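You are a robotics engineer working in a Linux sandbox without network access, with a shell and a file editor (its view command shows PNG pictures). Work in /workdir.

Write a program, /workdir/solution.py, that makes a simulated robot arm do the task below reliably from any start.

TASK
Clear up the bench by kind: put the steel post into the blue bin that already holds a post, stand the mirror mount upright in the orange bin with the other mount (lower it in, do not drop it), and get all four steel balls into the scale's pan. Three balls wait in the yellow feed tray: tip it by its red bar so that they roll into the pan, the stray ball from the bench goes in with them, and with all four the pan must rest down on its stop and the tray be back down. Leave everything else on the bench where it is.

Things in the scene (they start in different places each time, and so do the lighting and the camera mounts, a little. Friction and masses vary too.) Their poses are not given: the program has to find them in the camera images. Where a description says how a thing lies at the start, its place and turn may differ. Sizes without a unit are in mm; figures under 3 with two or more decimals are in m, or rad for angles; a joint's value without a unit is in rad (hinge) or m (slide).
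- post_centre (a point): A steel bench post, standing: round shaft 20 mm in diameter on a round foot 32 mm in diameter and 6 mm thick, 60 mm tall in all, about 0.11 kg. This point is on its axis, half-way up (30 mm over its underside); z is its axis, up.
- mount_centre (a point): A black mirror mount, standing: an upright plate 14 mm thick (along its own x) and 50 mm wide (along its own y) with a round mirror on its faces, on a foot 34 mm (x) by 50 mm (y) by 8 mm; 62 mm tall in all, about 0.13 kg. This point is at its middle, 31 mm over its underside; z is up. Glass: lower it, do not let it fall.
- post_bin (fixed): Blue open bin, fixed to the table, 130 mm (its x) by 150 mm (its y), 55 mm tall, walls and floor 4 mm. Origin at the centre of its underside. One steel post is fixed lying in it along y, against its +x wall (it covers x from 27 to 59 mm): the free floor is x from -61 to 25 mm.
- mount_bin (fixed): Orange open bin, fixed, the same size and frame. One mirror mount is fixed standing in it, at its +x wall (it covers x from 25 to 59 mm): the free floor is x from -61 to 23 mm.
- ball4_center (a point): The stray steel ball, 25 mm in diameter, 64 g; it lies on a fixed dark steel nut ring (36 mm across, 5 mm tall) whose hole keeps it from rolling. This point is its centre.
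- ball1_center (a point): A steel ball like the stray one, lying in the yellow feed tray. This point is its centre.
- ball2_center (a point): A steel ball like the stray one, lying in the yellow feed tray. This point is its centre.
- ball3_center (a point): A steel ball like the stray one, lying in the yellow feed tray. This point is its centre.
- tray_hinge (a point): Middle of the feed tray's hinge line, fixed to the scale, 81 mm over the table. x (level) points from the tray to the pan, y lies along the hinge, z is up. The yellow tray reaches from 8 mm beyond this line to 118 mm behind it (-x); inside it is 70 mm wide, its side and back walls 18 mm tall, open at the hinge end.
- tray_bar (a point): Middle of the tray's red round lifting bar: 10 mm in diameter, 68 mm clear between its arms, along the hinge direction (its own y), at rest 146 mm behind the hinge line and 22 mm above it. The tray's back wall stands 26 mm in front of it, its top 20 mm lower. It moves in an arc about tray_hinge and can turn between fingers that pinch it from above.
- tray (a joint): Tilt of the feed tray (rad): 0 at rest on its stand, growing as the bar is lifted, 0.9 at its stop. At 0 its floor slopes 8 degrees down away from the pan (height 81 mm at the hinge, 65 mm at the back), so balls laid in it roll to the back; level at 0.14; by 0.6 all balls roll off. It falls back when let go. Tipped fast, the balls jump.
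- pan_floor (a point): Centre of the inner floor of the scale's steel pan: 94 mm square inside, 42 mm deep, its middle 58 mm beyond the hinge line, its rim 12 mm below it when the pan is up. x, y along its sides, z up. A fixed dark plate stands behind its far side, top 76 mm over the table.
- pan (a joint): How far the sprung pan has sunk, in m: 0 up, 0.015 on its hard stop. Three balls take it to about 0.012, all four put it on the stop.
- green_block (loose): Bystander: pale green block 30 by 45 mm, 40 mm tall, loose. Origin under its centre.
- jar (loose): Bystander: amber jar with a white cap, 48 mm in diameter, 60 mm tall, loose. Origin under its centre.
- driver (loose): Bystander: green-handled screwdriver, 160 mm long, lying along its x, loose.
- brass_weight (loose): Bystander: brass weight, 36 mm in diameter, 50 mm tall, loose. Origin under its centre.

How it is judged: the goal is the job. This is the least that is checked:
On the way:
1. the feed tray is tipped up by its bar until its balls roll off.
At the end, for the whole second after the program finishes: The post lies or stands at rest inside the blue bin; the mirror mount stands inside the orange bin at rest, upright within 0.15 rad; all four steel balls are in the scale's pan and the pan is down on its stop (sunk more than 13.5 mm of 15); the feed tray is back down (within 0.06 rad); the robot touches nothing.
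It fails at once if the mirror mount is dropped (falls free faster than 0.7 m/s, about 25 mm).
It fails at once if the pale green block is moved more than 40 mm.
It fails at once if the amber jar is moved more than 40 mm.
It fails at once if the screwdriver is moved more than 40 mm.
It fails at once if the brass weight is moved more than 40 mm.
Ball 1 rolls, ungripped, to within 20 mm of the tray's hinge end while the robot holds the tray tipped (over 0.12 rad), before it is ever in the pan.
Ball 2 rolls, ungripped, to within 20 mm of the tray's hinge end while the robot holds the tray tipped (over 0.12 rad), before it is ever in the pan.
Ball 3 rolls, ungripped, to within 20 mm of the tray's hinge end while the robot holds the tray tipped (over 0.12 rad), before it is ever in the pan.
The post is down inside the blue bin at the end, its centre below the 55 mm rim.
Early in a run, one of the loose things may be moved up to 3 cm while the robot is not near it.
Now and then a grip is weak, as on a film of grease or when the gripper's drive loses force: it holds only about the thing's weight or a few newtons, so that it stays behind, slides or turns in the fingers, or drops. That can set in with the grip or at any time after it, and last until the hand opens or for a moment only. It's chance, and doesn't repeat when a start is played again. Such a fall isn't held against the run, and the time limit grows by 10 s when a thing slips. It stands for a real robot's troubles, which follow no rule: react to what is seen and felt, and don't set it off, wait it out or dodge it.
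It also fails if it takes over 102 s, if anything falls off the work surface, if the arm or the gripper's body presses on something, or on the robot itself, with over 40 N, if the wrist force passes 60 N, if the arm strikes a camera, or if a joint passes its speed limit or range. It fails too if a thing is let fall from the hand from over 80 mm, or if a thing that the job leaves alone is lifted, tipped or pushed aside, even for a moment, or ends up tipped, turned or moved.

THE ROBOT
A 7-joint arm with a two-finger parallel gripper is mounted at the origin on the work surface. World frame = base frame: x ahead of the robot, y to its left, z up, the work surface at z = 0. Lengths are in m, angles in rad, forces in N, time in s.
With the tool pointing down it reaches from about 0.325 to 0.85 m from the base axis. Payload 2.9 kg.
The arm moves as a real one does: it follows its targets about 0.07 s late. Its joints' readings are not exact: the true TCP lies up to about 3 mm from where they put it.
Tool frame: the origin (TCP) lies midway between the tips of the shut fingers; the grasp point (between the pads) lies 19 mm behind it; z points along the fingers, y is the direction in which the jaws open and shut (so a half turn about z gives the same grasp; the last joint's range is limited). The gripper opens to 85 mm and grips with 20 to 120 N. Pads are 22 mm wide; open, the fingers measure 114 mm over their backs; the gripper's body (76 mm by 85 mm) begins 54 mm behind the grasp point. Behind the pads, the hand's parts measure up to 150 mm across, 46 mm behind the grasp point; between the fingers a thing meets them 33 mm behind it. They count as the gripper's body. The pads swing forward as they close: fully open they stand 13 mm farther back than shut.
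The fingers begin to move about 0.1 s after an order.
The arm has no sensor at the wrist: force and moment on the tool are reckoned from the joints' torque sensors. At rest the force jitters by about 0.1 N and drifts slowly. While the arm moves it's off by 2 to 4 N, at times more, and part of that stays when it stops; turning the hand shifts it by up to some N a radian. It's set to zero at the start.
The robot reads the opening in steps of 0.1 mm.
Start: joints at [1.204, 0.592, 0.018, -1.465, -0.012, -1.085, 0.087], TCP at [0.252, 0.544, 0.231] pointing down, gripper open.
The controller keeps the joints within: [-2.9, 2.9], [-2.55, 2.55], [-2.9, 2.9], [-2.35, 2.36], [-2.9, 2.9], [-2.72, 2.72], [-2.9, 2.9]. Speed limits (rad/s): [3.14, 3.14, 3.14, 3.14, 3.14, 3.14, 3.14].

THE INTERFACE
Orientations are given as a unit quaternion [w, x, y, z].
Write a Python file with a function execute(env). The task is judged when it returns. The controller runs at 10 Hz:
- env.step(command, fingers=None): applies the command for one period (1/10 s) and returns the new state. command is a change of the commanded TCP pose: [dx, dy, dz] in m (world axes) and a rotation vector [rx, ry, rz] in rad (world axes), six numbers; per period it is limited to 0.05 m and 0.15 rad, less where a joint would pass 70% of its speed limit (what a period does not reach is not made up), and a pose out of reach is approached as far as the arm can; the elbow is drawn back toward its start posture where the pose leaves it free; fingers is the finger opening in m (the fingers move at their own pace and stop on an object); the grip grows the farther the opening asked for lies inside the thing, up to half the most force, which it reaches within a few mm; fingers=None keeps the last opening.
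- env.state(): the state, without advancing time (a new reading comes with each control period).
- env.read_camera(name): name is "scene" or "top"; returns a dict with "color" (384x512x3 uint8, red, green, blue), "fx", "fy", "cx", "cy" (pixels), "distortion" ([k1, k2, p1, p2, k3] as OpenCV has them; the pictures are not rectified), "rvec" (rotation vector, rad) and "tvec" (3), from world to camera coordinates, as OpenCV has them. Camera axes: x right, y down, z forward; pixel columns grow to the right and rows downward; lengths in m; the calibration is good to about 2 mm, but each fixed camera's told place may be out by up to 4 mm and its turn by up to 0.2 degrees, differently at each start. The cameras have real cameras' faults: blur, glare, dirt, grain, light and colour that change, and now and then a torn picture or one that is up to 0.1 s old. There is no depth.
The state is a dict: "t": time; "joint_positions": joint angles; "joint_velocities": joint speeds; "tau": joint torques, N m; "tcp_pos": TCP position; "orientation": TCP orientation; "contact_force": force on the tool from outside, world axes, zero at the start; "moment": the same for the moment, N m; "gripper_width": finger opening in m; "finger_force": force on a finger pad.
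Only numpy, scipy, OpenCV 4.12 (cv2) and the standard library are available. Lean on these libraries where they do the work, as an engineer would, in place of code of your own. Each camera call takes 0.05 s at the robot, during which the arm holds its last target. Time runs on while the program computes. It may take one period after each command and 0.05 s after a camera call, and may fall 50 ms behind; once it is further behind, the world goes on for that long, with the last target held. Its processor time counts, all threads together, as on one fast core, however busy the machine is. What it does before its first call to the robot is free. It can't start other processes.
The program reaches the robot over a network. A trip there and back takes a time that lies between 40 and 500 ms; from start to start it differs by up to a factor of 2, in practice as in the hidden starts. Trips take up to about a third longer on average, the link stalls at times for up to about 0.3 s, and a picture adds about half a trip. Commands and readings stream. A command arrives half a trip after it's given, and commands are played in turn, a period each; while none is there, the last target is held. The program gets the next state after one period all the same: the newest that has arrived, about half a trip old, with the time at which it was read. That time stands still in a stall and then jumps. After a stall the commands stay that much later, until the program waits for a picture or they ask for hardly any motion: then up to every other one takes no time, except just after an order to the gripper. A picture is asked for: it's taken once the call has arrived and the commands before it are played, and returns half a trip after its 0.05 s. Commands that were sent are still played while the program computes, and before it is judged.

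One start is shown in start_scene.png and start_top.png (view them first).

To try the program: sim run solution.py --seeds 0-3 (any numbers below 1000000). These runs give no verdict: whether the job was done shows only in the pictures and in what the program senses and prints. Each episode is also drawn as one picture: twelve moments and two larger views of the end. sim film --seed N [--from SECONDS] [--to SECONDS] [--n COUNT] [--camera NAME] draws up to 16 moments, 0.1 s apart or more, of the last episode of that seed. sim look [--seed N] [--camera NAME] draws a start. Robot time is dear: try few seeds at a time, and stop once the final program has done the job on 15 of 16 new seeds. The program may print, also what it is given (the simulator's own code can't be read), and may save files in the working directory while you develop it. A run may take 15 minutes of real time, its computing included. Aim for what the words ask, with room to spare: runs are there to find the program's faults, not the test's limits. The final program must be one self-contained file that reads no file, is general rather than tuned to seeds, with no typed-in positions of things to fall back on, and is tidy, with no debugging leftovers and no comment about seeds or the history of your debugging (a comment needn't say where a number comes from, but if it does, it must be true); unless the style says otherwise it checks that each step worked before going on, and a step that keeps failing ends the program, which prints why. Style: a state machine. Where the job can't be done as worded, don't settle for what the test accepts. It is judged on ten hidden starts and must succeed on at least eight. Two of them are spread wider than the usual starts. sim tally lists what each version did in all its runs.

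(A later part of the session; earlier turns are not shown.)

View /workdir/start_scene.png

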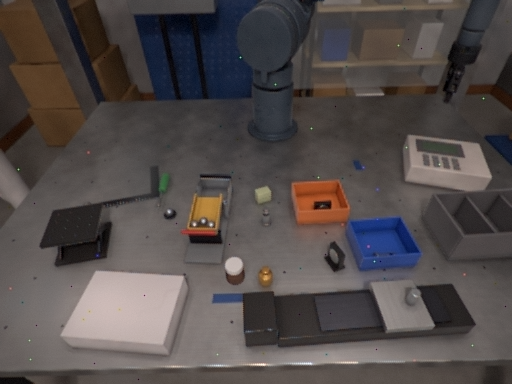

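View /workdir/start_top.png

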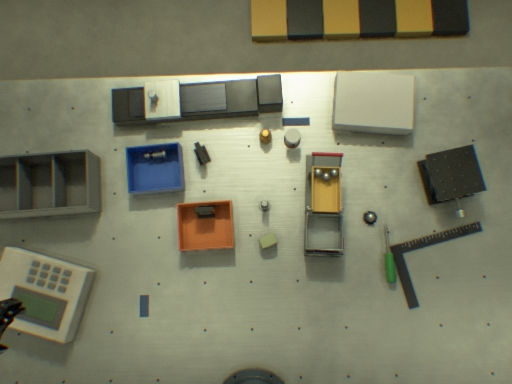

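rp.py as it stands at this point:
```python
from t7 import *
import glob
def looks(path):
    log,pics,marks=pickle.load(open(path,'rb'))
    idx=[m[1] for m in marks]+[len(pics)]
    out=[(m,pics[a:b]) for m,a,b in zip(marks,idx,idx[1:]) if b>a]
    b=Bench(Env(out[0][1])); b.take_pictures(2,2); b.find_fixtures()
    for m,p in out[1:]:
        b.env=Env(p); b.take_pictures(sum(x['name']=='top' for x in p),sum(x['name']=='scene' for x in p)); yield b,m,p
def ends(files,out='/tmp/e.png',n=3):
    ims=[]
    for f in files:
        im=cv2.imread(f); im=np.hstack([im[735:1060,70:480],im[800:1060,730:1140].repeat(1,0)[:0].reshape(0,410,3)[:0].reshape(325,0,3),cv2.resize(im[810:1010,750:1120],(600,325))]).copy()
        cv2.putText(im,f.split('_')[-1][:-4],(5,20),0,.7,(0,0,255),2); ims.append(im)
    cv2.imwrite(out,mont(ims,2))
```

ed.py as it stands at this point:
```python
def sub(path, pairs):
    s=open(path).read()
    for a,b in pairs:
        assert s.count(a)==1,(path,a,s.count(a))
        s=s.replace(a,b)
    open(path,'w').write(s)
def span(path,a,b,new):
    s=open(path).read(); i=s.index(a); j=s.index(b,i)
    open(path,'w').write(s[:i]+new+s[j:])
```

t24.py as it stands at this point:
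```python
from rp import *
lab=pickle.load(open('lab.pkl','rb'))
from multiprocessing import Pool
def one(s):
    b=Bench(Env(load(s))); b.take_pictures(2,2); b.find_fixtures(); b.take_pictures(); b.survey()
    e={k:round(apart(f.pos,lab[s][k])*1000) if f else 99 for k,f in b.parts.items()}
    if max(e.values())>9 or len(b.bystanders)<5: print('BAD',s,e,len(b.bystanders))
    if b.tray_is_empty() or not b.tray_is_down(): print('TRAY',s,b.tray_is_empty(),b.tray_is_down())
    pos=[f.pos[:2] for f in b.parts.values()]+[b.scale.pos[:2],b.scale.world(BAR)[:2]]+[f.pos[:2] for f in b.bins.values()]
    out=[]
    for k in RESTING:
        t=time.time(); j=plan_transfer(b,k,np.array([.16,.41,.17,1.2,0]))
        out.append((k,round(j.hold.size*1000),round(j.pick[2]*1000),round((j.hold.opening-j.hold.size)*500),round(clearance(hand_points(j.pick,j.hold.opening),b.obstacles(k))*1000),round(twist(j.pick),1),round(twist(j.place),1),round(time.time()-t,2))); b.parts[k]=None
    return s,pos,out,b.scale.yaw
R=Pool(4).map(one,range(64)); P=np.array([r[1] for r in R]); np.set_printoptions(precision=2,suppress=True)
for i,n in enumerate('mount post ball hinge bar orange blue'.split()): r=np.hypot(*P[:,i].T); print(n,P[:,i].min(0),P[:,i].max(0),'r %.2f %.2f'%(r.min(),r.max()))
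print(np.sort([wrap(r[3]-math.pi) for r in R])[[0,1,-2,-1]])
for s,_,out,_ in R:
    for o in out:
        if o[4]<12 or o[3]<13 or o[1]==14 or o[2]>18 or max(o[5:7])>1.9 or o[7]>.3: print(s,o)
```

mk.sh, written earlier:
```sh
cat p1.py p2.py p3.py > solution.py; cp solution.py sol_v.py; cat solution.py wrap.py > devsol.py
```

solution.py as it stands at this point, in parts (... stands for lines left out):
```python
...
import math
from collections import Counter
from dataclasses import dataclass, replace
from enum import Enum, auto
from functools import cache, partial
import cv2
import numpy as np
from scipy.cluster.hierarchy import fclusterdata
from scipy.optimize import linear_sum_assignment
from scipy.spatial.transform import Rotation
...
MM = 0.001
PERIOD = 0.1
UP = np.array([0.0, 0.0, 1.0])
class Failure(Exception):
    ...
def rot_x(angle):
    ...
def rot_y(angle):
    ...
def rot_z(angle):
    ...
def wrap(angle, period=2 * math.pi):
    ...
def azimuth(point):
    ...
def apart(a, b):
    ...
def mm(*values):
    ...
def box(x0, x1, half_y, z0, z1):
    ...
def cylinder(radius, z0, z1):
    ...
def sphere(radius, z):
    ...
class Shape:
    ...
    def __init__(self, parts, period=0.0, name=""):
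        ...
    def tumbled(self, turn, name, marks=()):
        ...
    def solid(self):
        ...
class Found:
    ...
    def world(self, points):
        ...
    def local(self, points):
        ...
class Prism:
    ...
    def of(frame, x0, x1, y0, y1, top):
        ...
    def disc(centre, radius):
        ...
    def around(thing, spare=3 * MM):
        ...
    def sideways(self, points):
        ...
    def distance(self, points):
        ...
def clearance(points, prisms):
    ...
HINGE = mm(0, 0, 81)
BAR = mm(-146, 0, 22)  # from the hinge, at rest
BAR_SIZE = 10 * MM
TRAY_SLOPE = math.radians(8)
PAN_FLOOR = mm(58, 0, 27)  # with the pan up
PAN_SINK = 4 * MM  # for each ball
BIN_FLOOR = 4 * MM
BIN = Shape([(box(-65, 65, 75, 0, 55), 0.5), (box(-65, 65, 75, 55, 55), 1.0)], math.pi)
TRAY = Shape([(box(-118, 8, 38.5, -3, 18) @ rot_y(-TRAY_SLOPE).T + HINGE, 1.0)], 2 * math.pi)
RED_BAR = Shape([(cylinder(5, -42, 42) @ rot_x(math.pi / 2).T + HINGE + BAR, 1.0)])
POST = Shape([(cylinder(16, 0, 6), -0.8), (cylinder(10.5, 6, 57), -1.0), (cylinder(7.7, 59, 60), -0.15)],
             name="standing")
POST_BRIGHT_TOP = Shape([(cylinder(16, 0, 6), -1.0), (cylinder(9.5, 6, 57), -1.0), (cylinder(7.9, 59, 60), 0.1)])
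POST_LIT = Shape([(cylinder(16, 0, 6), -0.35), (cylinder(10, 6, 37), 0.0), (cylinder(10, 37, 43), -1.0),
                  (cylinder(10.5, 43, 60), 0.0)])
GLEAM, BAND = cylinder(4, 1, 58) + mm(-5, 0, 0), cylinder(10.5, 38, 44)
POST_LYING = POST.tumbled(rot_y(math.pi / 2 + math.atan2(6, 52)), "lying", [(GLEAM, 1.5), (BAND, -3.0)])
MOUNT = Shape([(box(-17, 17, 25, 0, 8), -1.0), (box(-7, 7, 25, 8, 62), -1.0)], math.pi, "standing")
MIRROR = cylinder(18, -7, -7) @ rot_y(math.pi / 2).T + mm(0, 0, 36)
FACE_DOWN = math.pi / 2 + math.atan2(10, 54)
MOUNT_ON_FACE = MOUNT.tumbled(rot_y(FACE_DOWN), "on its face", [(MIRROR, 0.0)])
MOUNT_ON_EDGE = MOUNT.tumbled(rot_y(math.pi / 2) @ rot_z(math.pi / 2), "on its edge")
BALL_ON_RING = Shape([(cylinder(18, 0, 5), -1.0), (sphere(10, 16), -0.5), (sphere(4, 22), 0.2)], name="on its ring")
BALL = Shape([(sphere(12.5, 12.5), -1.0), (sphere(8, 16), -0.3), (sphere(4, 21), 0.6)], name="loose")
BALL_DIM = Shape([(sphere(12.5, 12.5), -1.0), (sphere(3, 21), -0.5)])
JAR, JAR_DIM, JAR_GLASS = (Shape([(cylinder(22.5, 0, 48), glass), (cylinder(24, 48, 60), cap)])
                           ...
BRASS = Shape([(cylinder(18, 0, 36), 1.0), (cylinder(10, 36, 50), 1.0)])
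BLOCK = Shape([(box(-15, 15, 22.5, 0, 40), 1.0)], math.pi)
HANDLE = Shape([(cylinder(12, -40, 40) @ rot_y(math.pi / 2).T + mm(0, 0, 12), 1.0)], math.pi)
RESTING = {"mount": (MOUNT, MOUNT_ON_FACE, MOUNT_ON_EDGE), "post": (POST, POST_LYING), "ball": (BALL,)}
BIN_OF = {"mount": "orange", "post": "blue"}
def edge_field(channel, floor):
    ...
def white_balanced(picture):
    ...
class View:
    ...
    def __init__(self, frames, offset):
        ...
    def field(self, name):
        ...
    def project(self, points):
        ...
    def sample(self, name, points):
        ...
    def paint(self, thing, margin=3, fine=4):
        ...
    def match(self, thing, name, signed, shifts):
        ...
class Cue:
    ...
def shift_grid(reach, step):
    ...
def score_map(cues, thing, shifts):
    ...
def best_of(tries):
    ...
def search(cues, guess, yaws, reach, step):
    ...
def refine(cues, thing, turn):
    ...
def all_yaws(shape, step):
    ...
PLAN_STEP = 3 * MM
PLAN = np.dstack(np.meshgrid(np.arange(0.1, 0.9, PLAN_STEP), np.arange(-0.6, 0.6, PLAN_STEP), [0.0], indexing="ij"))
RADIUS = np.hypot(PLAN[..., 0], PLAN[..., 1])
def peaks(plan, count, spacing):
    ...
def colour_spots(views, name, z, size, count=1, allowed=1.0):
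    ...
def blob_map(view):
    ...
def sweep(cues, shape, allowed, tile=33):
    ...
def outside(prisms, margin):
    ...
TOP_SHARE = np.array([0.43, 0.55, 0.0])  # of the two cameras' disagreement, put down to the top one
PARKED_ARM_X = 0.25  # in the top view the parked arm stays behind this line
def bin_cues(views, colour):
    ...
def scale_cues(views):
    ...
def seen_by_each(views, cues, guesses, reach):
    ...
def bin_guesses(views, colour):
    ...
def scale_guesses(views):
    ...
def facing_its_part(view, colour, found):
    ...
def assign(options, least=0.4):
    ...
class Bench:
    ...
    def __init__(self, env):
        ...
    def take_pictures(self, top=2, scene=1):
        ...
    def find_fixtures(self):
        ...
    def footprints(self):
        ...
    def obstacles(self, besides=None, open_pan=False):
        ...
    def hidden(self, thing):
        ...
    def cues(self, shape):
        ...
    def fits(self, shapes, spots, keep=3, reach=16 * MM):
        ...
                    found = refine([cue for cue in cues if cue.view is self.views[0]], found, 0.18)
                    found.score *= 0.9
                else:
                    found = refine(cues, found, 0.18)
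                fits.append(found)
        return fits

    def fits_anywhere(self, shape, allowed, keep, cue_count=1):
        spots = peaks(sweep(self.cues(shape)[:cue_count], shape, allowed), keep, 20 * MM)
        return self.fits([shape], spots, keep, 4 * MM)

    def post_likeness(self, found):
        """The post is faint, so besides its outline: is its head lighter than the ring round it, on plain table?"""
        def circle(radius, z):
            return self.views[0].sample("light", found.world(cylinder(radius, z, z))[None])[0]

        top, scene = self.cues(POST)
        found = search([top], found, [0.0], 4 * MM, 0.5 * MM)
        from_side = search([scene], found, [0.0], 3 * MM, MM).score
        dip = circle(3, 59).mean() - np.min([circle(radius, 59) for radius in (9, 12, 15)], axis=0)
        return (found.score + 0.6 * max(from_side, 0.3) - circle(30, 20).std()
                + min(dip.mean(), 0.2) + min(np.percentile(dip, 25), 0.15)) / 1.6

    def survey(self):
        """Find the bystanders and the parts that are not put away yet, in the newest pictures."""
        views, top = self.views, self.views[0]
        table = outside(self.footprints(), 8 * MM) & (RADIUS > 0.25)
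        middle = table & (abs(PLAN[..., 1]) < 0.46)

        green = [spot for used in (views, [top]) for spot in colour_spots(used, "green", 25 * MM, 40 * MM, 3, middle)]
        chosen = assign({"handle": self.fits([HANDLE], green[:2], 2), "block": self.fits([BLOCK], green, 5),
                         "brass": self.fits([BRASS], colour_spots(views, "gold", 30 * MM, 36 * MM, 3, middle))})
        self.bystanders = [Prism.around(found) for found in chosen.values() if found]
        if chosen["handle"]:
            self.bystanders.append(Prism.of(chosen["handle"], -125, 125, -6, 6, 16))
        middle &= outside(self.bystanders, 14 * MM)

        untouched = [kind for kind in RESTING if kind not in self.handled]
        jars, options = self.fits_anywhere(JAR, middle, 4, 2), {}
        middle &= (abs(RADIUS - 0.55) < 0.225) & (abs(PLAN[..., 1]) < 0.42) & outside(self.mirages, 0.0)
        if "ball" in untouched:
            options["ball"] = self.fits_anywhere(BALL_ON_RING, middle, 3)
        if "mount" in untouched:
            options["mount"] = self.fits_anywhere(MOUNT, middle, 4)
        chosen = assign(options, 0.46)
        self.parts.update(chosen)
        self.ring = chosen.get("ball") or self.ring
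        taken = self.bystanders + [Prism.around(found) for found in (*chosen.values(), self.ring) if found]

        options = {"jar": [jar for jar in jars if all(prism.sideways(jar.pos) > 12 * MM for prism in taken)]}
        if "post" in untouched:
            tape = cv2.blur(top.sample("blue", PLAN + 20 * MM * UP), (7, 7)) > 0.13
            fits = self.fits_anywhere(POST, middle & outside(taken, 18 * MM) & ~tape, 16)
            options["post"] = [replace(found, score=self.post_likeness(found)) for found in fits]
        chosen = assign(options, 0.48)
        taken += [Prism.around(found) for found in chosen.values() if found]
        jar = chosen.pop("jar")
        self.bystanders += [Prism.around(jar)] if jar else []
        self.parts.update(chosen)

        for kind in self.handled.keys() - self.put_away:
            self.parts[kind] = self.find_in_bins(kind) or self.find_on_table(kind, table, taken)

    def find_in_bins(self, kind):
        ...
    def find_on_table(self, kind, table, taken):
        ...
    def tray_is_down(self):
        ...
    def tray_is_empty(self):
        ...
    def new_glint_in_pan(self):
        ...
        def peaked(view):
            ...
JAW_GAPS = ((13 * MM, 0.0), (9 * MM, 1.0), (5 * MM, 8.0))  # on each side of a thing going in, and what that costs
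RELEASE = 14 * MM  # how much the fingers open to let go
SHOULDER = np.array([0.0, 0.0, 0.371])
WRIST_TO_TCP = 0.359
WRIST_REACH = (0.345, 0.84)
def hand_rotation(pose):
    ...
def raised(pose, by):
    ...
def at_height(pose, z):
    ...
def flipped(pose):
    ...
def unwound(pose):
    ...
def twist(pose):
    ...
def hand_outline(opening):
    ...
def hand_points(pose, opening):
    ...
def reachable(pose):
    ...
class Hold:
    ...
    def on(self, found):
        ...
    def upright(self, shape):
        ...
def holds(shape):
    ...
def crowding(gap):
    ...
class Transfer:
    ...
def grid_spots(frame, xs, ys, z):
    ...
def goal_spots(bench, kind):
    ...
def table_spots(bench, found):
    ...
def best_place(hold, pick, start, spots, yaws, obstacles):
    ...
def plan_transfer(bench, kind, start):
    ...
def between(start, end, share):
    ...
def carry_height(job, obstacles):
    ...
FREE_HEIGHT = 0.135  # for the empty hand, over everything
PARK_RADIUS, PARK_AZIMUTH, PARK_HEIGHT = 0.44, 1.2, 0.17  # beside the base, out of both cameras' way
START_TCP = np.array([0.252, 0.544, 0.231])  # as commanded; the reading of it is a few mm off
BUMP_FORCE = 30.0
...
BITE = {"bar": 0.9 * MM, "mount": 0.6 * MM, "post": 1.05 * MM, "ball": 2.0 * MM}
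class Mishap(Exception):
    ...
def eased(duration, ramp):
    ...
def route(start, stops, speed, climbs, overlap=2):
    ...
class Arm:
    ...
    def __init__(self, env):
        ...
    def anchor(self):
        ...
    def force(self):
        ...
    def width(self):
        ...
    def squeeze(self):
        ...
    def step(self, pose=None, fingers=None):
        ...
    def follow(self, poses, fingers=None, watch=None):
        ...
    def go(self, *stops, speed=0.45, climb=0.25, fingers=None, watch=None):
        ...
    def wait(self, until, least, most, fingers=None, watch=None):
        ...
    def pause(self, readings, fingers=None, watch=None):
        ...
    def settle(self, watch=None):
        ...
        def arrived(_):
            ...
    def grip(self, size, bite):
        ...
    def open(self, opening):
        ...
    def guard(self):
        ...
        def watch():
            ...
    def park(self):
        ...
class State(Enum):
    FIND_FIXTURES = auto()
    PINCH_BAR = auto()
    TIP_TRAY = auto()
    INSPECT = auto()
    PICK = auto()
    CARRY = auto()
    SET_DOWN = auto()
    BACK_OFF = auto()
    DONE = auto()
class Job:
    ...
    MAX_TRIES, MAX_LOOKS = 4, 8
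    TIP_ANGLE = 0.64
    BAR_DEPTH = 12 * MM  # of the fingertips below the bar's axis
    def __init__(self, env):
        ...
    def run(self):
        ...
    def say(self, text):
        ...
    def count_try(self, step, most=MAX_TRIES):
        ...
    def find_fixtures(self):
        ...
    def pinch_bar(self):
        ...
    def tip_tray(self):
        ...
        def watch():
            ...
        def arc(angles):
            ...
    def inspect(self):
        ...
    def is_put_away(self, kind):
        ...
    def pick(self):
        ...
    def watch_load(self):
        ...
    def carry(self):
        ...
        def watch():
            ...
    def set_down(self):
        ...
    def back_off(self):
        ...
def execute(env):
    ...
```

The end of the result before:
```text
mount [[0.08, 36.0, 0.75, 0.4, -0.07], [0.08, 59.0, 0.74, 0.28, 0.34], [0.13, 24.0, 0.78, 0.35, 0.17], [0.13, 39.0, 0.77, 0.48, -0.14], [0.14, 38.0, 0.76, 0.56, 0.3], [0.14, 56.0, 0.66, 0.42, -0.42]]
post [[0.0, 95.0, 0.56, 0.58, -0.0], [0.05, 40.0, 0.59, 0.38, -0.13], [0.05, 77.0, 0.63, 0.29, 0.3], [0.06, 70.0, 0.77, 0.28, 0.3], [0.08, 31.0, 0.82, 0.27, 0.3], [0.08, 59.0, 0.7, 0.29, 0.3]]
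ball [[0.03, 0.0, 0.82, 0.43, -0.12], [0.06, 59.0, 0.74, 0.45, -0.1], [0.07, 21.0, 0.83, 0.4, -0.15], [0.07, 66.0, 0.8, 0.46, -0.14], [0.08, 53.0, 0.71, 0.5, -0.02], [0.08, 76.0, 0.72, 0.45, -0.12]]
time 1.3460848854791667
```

```bash
cd /workdir && cat > t29.py <<'E'
import numpy as np
from scipy.optimize import minimize
F=np.load('/tmp/F.npy'); s,d,top,side,hid,sd,dm,dp,ax,x,y=F.T
def marg(sc):
    return sorted((round(float(sc[(s==k)&(d<.012)].max()-sc[(s==k)&(d>.02)].max()),2),int(k)) for k in np.unique(s))
def show(n,sc): m=marg(sc); print(n,m[:8],'med',m[48][0],'true min %.2f'%min(sc[(s==k)&(d<.012)].max() for k in np.unique(s)))
show('now',(top+.6*np.maximum(side,.3)-sd+np.minimum(dm,.2)+np.minimum(dp,.15))/1.6)
for h in (.4,.5):
  for w in (.6,.9):
    show(f'hid {h} {w}',(top+w*np.where(hid>0,np.maximum(side,h),side)-sd+np.minimum(dm,.2)+np.minimum(dp,.15))/(1+w))
X=np.c_[top,np.where(hid>0,np.maximum(side,.45),side),sd,np.minimum(dm,.2),np.minimum(dp,.15),np.where(hid>0,.12,np.minimum(ax,.15))]
def loss(w):
    z=X@w; L=0
    for k in np.unique(s):
        m=s==k; e=np.exp(z[m]-z[m].max()); L-=np.log(e[d[m]<.012].sum()/e[(d[m]<.012)|(d[m]>.02)].sum())
    return L+.002*w@w
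w=minimize(loss,np.ones(6)).x; print((w/w[0]).round(2)); show('fit',X@w/w[0]/1.6)
np.set_printoptions(precision=2,suppress=True,linewidth=150)
for k in (95,40,77,70): m=F[s==k]; z=(X@w)[s==k]; print(m[np.argsort(-z)[:3]])
E
python t29.py; cat > t30.py <<'E'
from rp import *
import sol_v
from multiprocessing import Pool
lab=pickle.load(open('lab.pkl','rb'))
def one(s):
    b=Bench(Env(load(s))); b.take_pictures(2,2); b.find_fixtures(); b.take_pictures(); O={}
    A=sol_v.assign
    def spy(o,l=.4): O.update(o); return A(o,l)
    sol_v.assign=spy; b.survey(); sol_v.assign=A
    F=[]
    for k in ('ball','mount'):
      for f in O[k]:
        c=lambda r,z:b.views[0].sample("light",f.world(cylinder(r,z,z))[None])[0]
        dark=np.median(c(26,0))-np.median(c(15,5)) if k=='ball' else np.median(c(42,0))-np.median(c(12,8))
        F.append((k=='mount',s,apart(f.pos,lab[s][k]),f.score,dark,clearance(f.pos[None],b.footprints()),apart(f.pos,lab[s]['post']),apart(f.pos,lab[s]['ball'])))
    return F
F=np.array([f for r in Pool(4).map(one,range(96)) for f in r]); np.save('/tmp/G.npy',F)
for kk in (0,1):
  _,s,d,sc,dark,cl,dpost,dball=F[F[:,0]==kk].T
  print('dark true',np.percentile(dark[d<.012],[0,5,50]).round(2),'min clearance',cl[d<.012].min(),'dark post',np.percentile(dark[dpost<.012],[50,95,100]).round(2) if (dpost<.012).any() else '')
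  for w,cap in ((0,1),(.2,.6),(.3,.6),(.3,.8),(.4,.5)):
    z=sc+w*np.minimum(dark,cap)-9*(cl<.012)
    print(kk,w,cap,sorted((round(float(z[(s==k)&(d<.012)].max()-max([0,*z[(s==k)&(d>.02)]])),2),int(k)) for k in np.unique(s))[:6])
E
python t30.py
```

```text
now [(0.0, 95), (0.05, 40), (0.05, 77), (0.06, 70), (0.08, 31), (0.08, 59), (0.09, 30), (0.1, 27)] med 0.27 true min 0.56
hid 0.4 0.6 [(-0.0, 40), (0.04, 95), (0.05, 77), (0.06, 27), (0.06, 70), (0.08, 31), (0.08, 59), (0.09, 30)] med 0.27 true min 0.57
hid 0.4 0.9 [(-0.03, 40), (0.01, 95), (0.04, 31), (0.06, 77), (0.07, 13), (0.07, 59), (0.08, 70), (0.09, 27)] med 0.26 true min 0.51
hid 0.5 0.6 [(-0.04, 40), (0.02, 27), (0.04, 95), (0.05, 70), (0.05, 77), (0.08, 31), (0.08, 59), (0.09, 30)] med 0.25 true min 0.57
hid 0.5 0.9 [(-0.08, 40), (0.03, 95), (0.04, 27), (0.04, 31), (0.05, 77), (0.07, 13), (0.07, 59), (0.07, 70)] med 0.24 true min 0.51
[ 1.    0.65 -0.98  0.7   1.28  0.32]
fit [(-0.02, 40), (0.05, 70), (0.05, 77), (0.06, 27), (0.06, 95), (0.1, 30), (0.1, 31), (0.1, 59)] med 0.27 true min 0.57
[[95.    0.    0.57  0.15  1.    0.21  0.28  0.16  0.22  0.4  -0.18]
 [95.    0.25  0.72  0.53  0.    0.05 -0.02 -0.08  0.11  0.58 -0.  ]
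 [95.    0.5   0.74  0.02  1.    0.25  0.21 -0.03  0.1   0.26  0.31]]
[[40.    0.26  0.76  0.03  1.    0.23  0.19 -0.05  0.18  0.27  0.3 ]
 [40.    0.    0.82  0.24  0.    0.14  0.13 -0.04  0.12  0.48  0.15]
 [40.    0.3   0.74  0.46  0.    0.05 -0.02 -0.08  0.03  0.38 -0.14]]
[[77.    0.    0.77  0.52  0.    0.11  0.09 -0.05  0.12  0.57  0.03]
 [77.    0.38  0.74  0.38  0.    0.12  0.1  -0.01  0.09  0.3   0.3 ]
 [77.    0.33  0.66  0.12  1.    0.19  0.19 -0.03  0.14  0.63  0.35]]
[[70.    0.    0.82  0.68  0.    0.13  0.17 -0.05  0.1   0.65 -0.04]
 [70.    0.5   0.8   0.49  1.    0.12  0.16  0.    0.17  0.28  0.3 ]
 [70.    0.1   0.7   0.24  0.    0.17  0.23 -0.02  0.12  0.74 -0.08]]
dark true [0.24 0.47 0.66] min clearance 0.030621106770975792 dark post [0.22 0.29 0.32]
0 0 1 [(0.03, 0), (0.06, 59), (0.07, 21), (0.07, 66), (0.08, 53), (0.08, 76)]
0 0.2 0.6 [(0.03, 0), (0.13, 53), (0.14, 87), (0.15, 21), (0.15, 59), (0.15, 66)]
0 0.3 0.6 [(0.03, 0), (0.12, 87), (0.15, 53), (0.15, 89), (0.18, 21), (0.19, 51)]
0 0.3 0.8 [(0.03, 0), (0.12, 87), (0.15, 53), (0.17, 22), (0.17, 89), (0.18, 12)]
0 0.4 0.5 [(0.03, 0), (0.13, 87), (0.15, 89), (0.16, 53), (0.18, 21), (0.18, 28)]
dark true [0.4  0.56 0.8 ] min clearance 0.033748468275156956 dark post [0.26 0.33 0.34]
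1 0 1 [(0.08, 36), (0.08, 59), (0.13, 24), (0.13, 39), (0.14, 38), (0.14, 56)]
1 0.2 0.6 [(0.13, 36), (0.14, 56), (0.16, 24), (0.16, 59), (0.2, 28), (0.2, 39)]
1 0.3 0.6 [(0.14, 56), (0.15, 36), (0.18, 24), (0.2, 28), (0.2, 59), (0.2, 67)]
1 0.3 0.8 [(0.18, 56), (0.21, 36), (0.21, 79), (0.22, 28), (0.23, 7), (0.24, 24)]
1 0.4 0.5 [(0.13, 36), (0.14, 56), (0.16, 24), (0.2, 28), (0.2, 59), (0.2, 67)]
```

```bash
cd /workdir && python - <<'E'
from ed import *
span('p2.py','    def fits_anywhere','    def survey','''    def fits_anywhere(self, shape, allowed, keep, cue_count=1):
        spots = peaks(sweep(self.cues(shape)[:cue_count], shape, allowed), keep, 20 * MM)
        return [found for found in self.fits([shape], spots, keep, 4 * MM)
                if clearance(found.pos[None], self.footprints()) > 10 * MM]

    def light_around(self, found, radius, z):
        """The top view's lightness on a circle about a thing's axis, which is given in mm."""
        return self.views[0].sample("light", found.world(cylinder(radius, z, z))[None])[0]

    def dark_fits(self, shape, allowed):
        """Fits of a black thing: being darker than the table round it counts besides the outline."""
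        fits = self.fits_anywhere(shape, allowed, 4)
        for found in fits:
            darker = np.median(self.light_around(found, 38, 0)) - np.median(self.light_around(found, 15, 5))
            found.score += 0.3 * min(darker, 0.7)
        return fits

    def post_likeness(self, found):
        """The post is faint, so besides its outline: is its head lighter than the ring round it, on plain table?"""
        top, scene = self.cues(POST)
        found = search([top], found, [0.0], 4 * MM, 0.5 * MM)
        from_side = search([scene], found, [0.0], 3 * MM, MM).score
        circle = partial(self.light_around, found)
        dip = circle(3, 59).mean() - np.min([circle(radius, 59) for radius in (9, 12, 15)], axis=0)
        return (found.score + 0.6 * max(from_side, 0.3) - circle(30, 20).std()
                + min(dip.mean(), 0.2) + min(np.percentile(dip, 25), 0.15)) / 1.6

''')
sub('p2.py',[('''        jars, options = self.fits_anywhere(JAR, middle, 4, 2), {}
''','''        jars = self.fits_anywhere(JAR, middle, 4, 2)
'''),
('''        if "ball" in untouched:
            options["ball"] = self.fits_anywhere(BALL_ON_RING, middle, 3)
        if "mount" in untouched:
            options["mount"] = self.fits_anywhere(MOUNT, middle, 4)
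        chosen = assign(options, 0.46)
''','''        chosen = assign({kind: self.dark_fits(shape, middle)
                         for kind, shape in (("ball", BALL_ON_RING), ("mount", MOUNT)) if kind in untouched}, 0.6)
'''),('~tape, 16)','~tape, 14)')])
E
sh mk.sh; python t28.py; awk 'length>120{print FILENAME": "FNR": "length}' solution.py; sed -i 's/range(64))/range(96))/' t24.py; python t24.py | grep -v "'mount', \(14\|50\), \(18\|30\), 13, [12]" | tail -22; python t21.py runs/r38262782.pkl runs/r231854286.pkl | cut -c1-90
```

```text
mount [[0.19, 36.0, 0.96, 0.4, -0.07], [0.19, 56.0, 0.87, 0.42, -0.42], [0.21, 7.0, 1.06, 0.28, 0.31], [0.21, 28.0, 0.91, 0.42, -0.42], [0.22, 79.0, 0.93, 0.42, -0.42], [0.23, 24.0, 0.99, 0.35, 0.17]]
post [[0.0, 95.0, 0.56, 0.58, -0.0], [0.05, 40.0, 0.59, 0.38, -0.13], [0.05, 77.0, 0.63, 0.29, 0.3], [0.08, 31.0, 0.82, 0.27, 0.3], [0.08, 59.0, 0.7, 0.29, 0.3], [0.1, 27.0, 0.67, 0.29, 0.3]]
ball [[0.03, 0.0, 0.9, 0.43, -0.12], [0.07, 53.0, 0.86, 0.55, 0.05], [0.11, 87.0, 0.93, 0.7, 0.03], [0.15, 89.0, 0.94, 0.43, -0.01], [0.16, 21.0, 1.04, 0.4, -0.15], [0.18, 28.0, 0.99, 0.43, -0.13]]
time 1.32521467034375
blue [0.32 0.12] [0.71 0.33] r 0.42 0.72
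[-0.16 -0.16  0.15  0.15]
9 ('mount', 14, 41, 13, 17, np.float64(1.1), np.float64(0.6), 0.02)
16 ('ball', 25, 9, 13, 9, np.float64(1.4), np.float64(0.1), 0.01)
17 ('post', 20, 18, 13, 23, np.float64(2.0), np.float64(0.6), 0.04)
40 ('ball', 25, 9, 9, 11, np.float64(1.6), np.float64(0.5), 0.01)
45 ('mount', 50, 41, 13, 20, np.float64(0.1), np.float64(0.2), 0.02)
48 ('post', 20, 30, 13, 24, np.float64(1.9), np.float64(0.3), 0.04)
53 ('mount', 14, 18, 13, 37, np.float64(1.1), np.float64(0.4), 0.02)
55 ('mount', 50, 41, 13, 16, np.float64(0.8), np.float64(0.3), 0.02)
59 ('mount', 14, 18, 13, 44, np.float64(0.2), np.float64(0.5), 0.02)
66 ('mount', 14, 18, 13, 30, np.float64(0.9), np.float64(0.1), 0.02)
70 ('ball', 25, 9, 13, 6, np.float64(0.2), np.float64(0.2), 0.01)
74 ('mount', 14, 41, 13, 21, np.float64(1.4), np.float64(0.6), 0.02)
75 ('mount', 14, 41, 13, 20, np.float64(0.5), np.float64(0.8), 0.02)
78 ('ball', 25, 9, 13, 9, np.float64(1.7), np.float64(0.2), 0.01)
80 ('ball', 25, 9, 13, 8, np.float64(1.0), np.float64(0.4), 0.01)
86 ('post', 20, 41, 13, 16, np.float64(0.5), np.float64(0.2), 0.04)
92 ('mount', 14, 18, 13, 42, np.float64(0.0), np.float64(0.6), 0.02)
93 ('post', 20, 30, 13, 22, np.float64(1.8), np.float64(0.1), 0.04)
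93 ('ball', 25, 9, 13, 6, np.float64(0.5), np.float64(0.3), 0.01)
95 ('post', 20, 41, 13, 19, np.float64(0.4), np.float64(0.3), 0.03)
# runs/r38262782.pkl
14.7 post ('standing', array([ 0.531, -0.175,  0.   ]), 0.0) [[('standing', [0.53, -0.17],
25.5 post ('lying', array([ 0.485, -0.006,  0.   ]), 2.3) [[('standing', [0.49, 0.01], 0.3
27.4 post ('lying', array([ 0.485, -0.005,  0.   ]), 2.3) [[('standing', [0.5, 0.01], 0.4)
40.6 post ('lying', array([0.318, 0.256, 0.004]), 2.95) [[('standing', 0.45), ('lying', 0.
51.7 ball ('loose', array([ 0.42 , -0.203,  0.   ]), 0.0) [[('loose', [0.25, 0.03], 0.52),
53.4 ball ('loose', array([ 0.419, -0.203,  0.   ]), 0.0) [[('loose', [0.26, 0.03], 0.52),
# runs/r231854286.pkl
29.9 mount ('standing', array([0.509, 0.322, 0.004]), 3.02) [[('standing', 0.96), ('on its
42.5 post ('standing', array([0.32 , 0.294, 0.004]), 0.0) [[('standing', 0.93), ('lying', 
55.6 ball None [[('loose', [0.79, 0.22], 0.42), ('loose', [0.4, 0.47], 0.43), ('loose', [0
```

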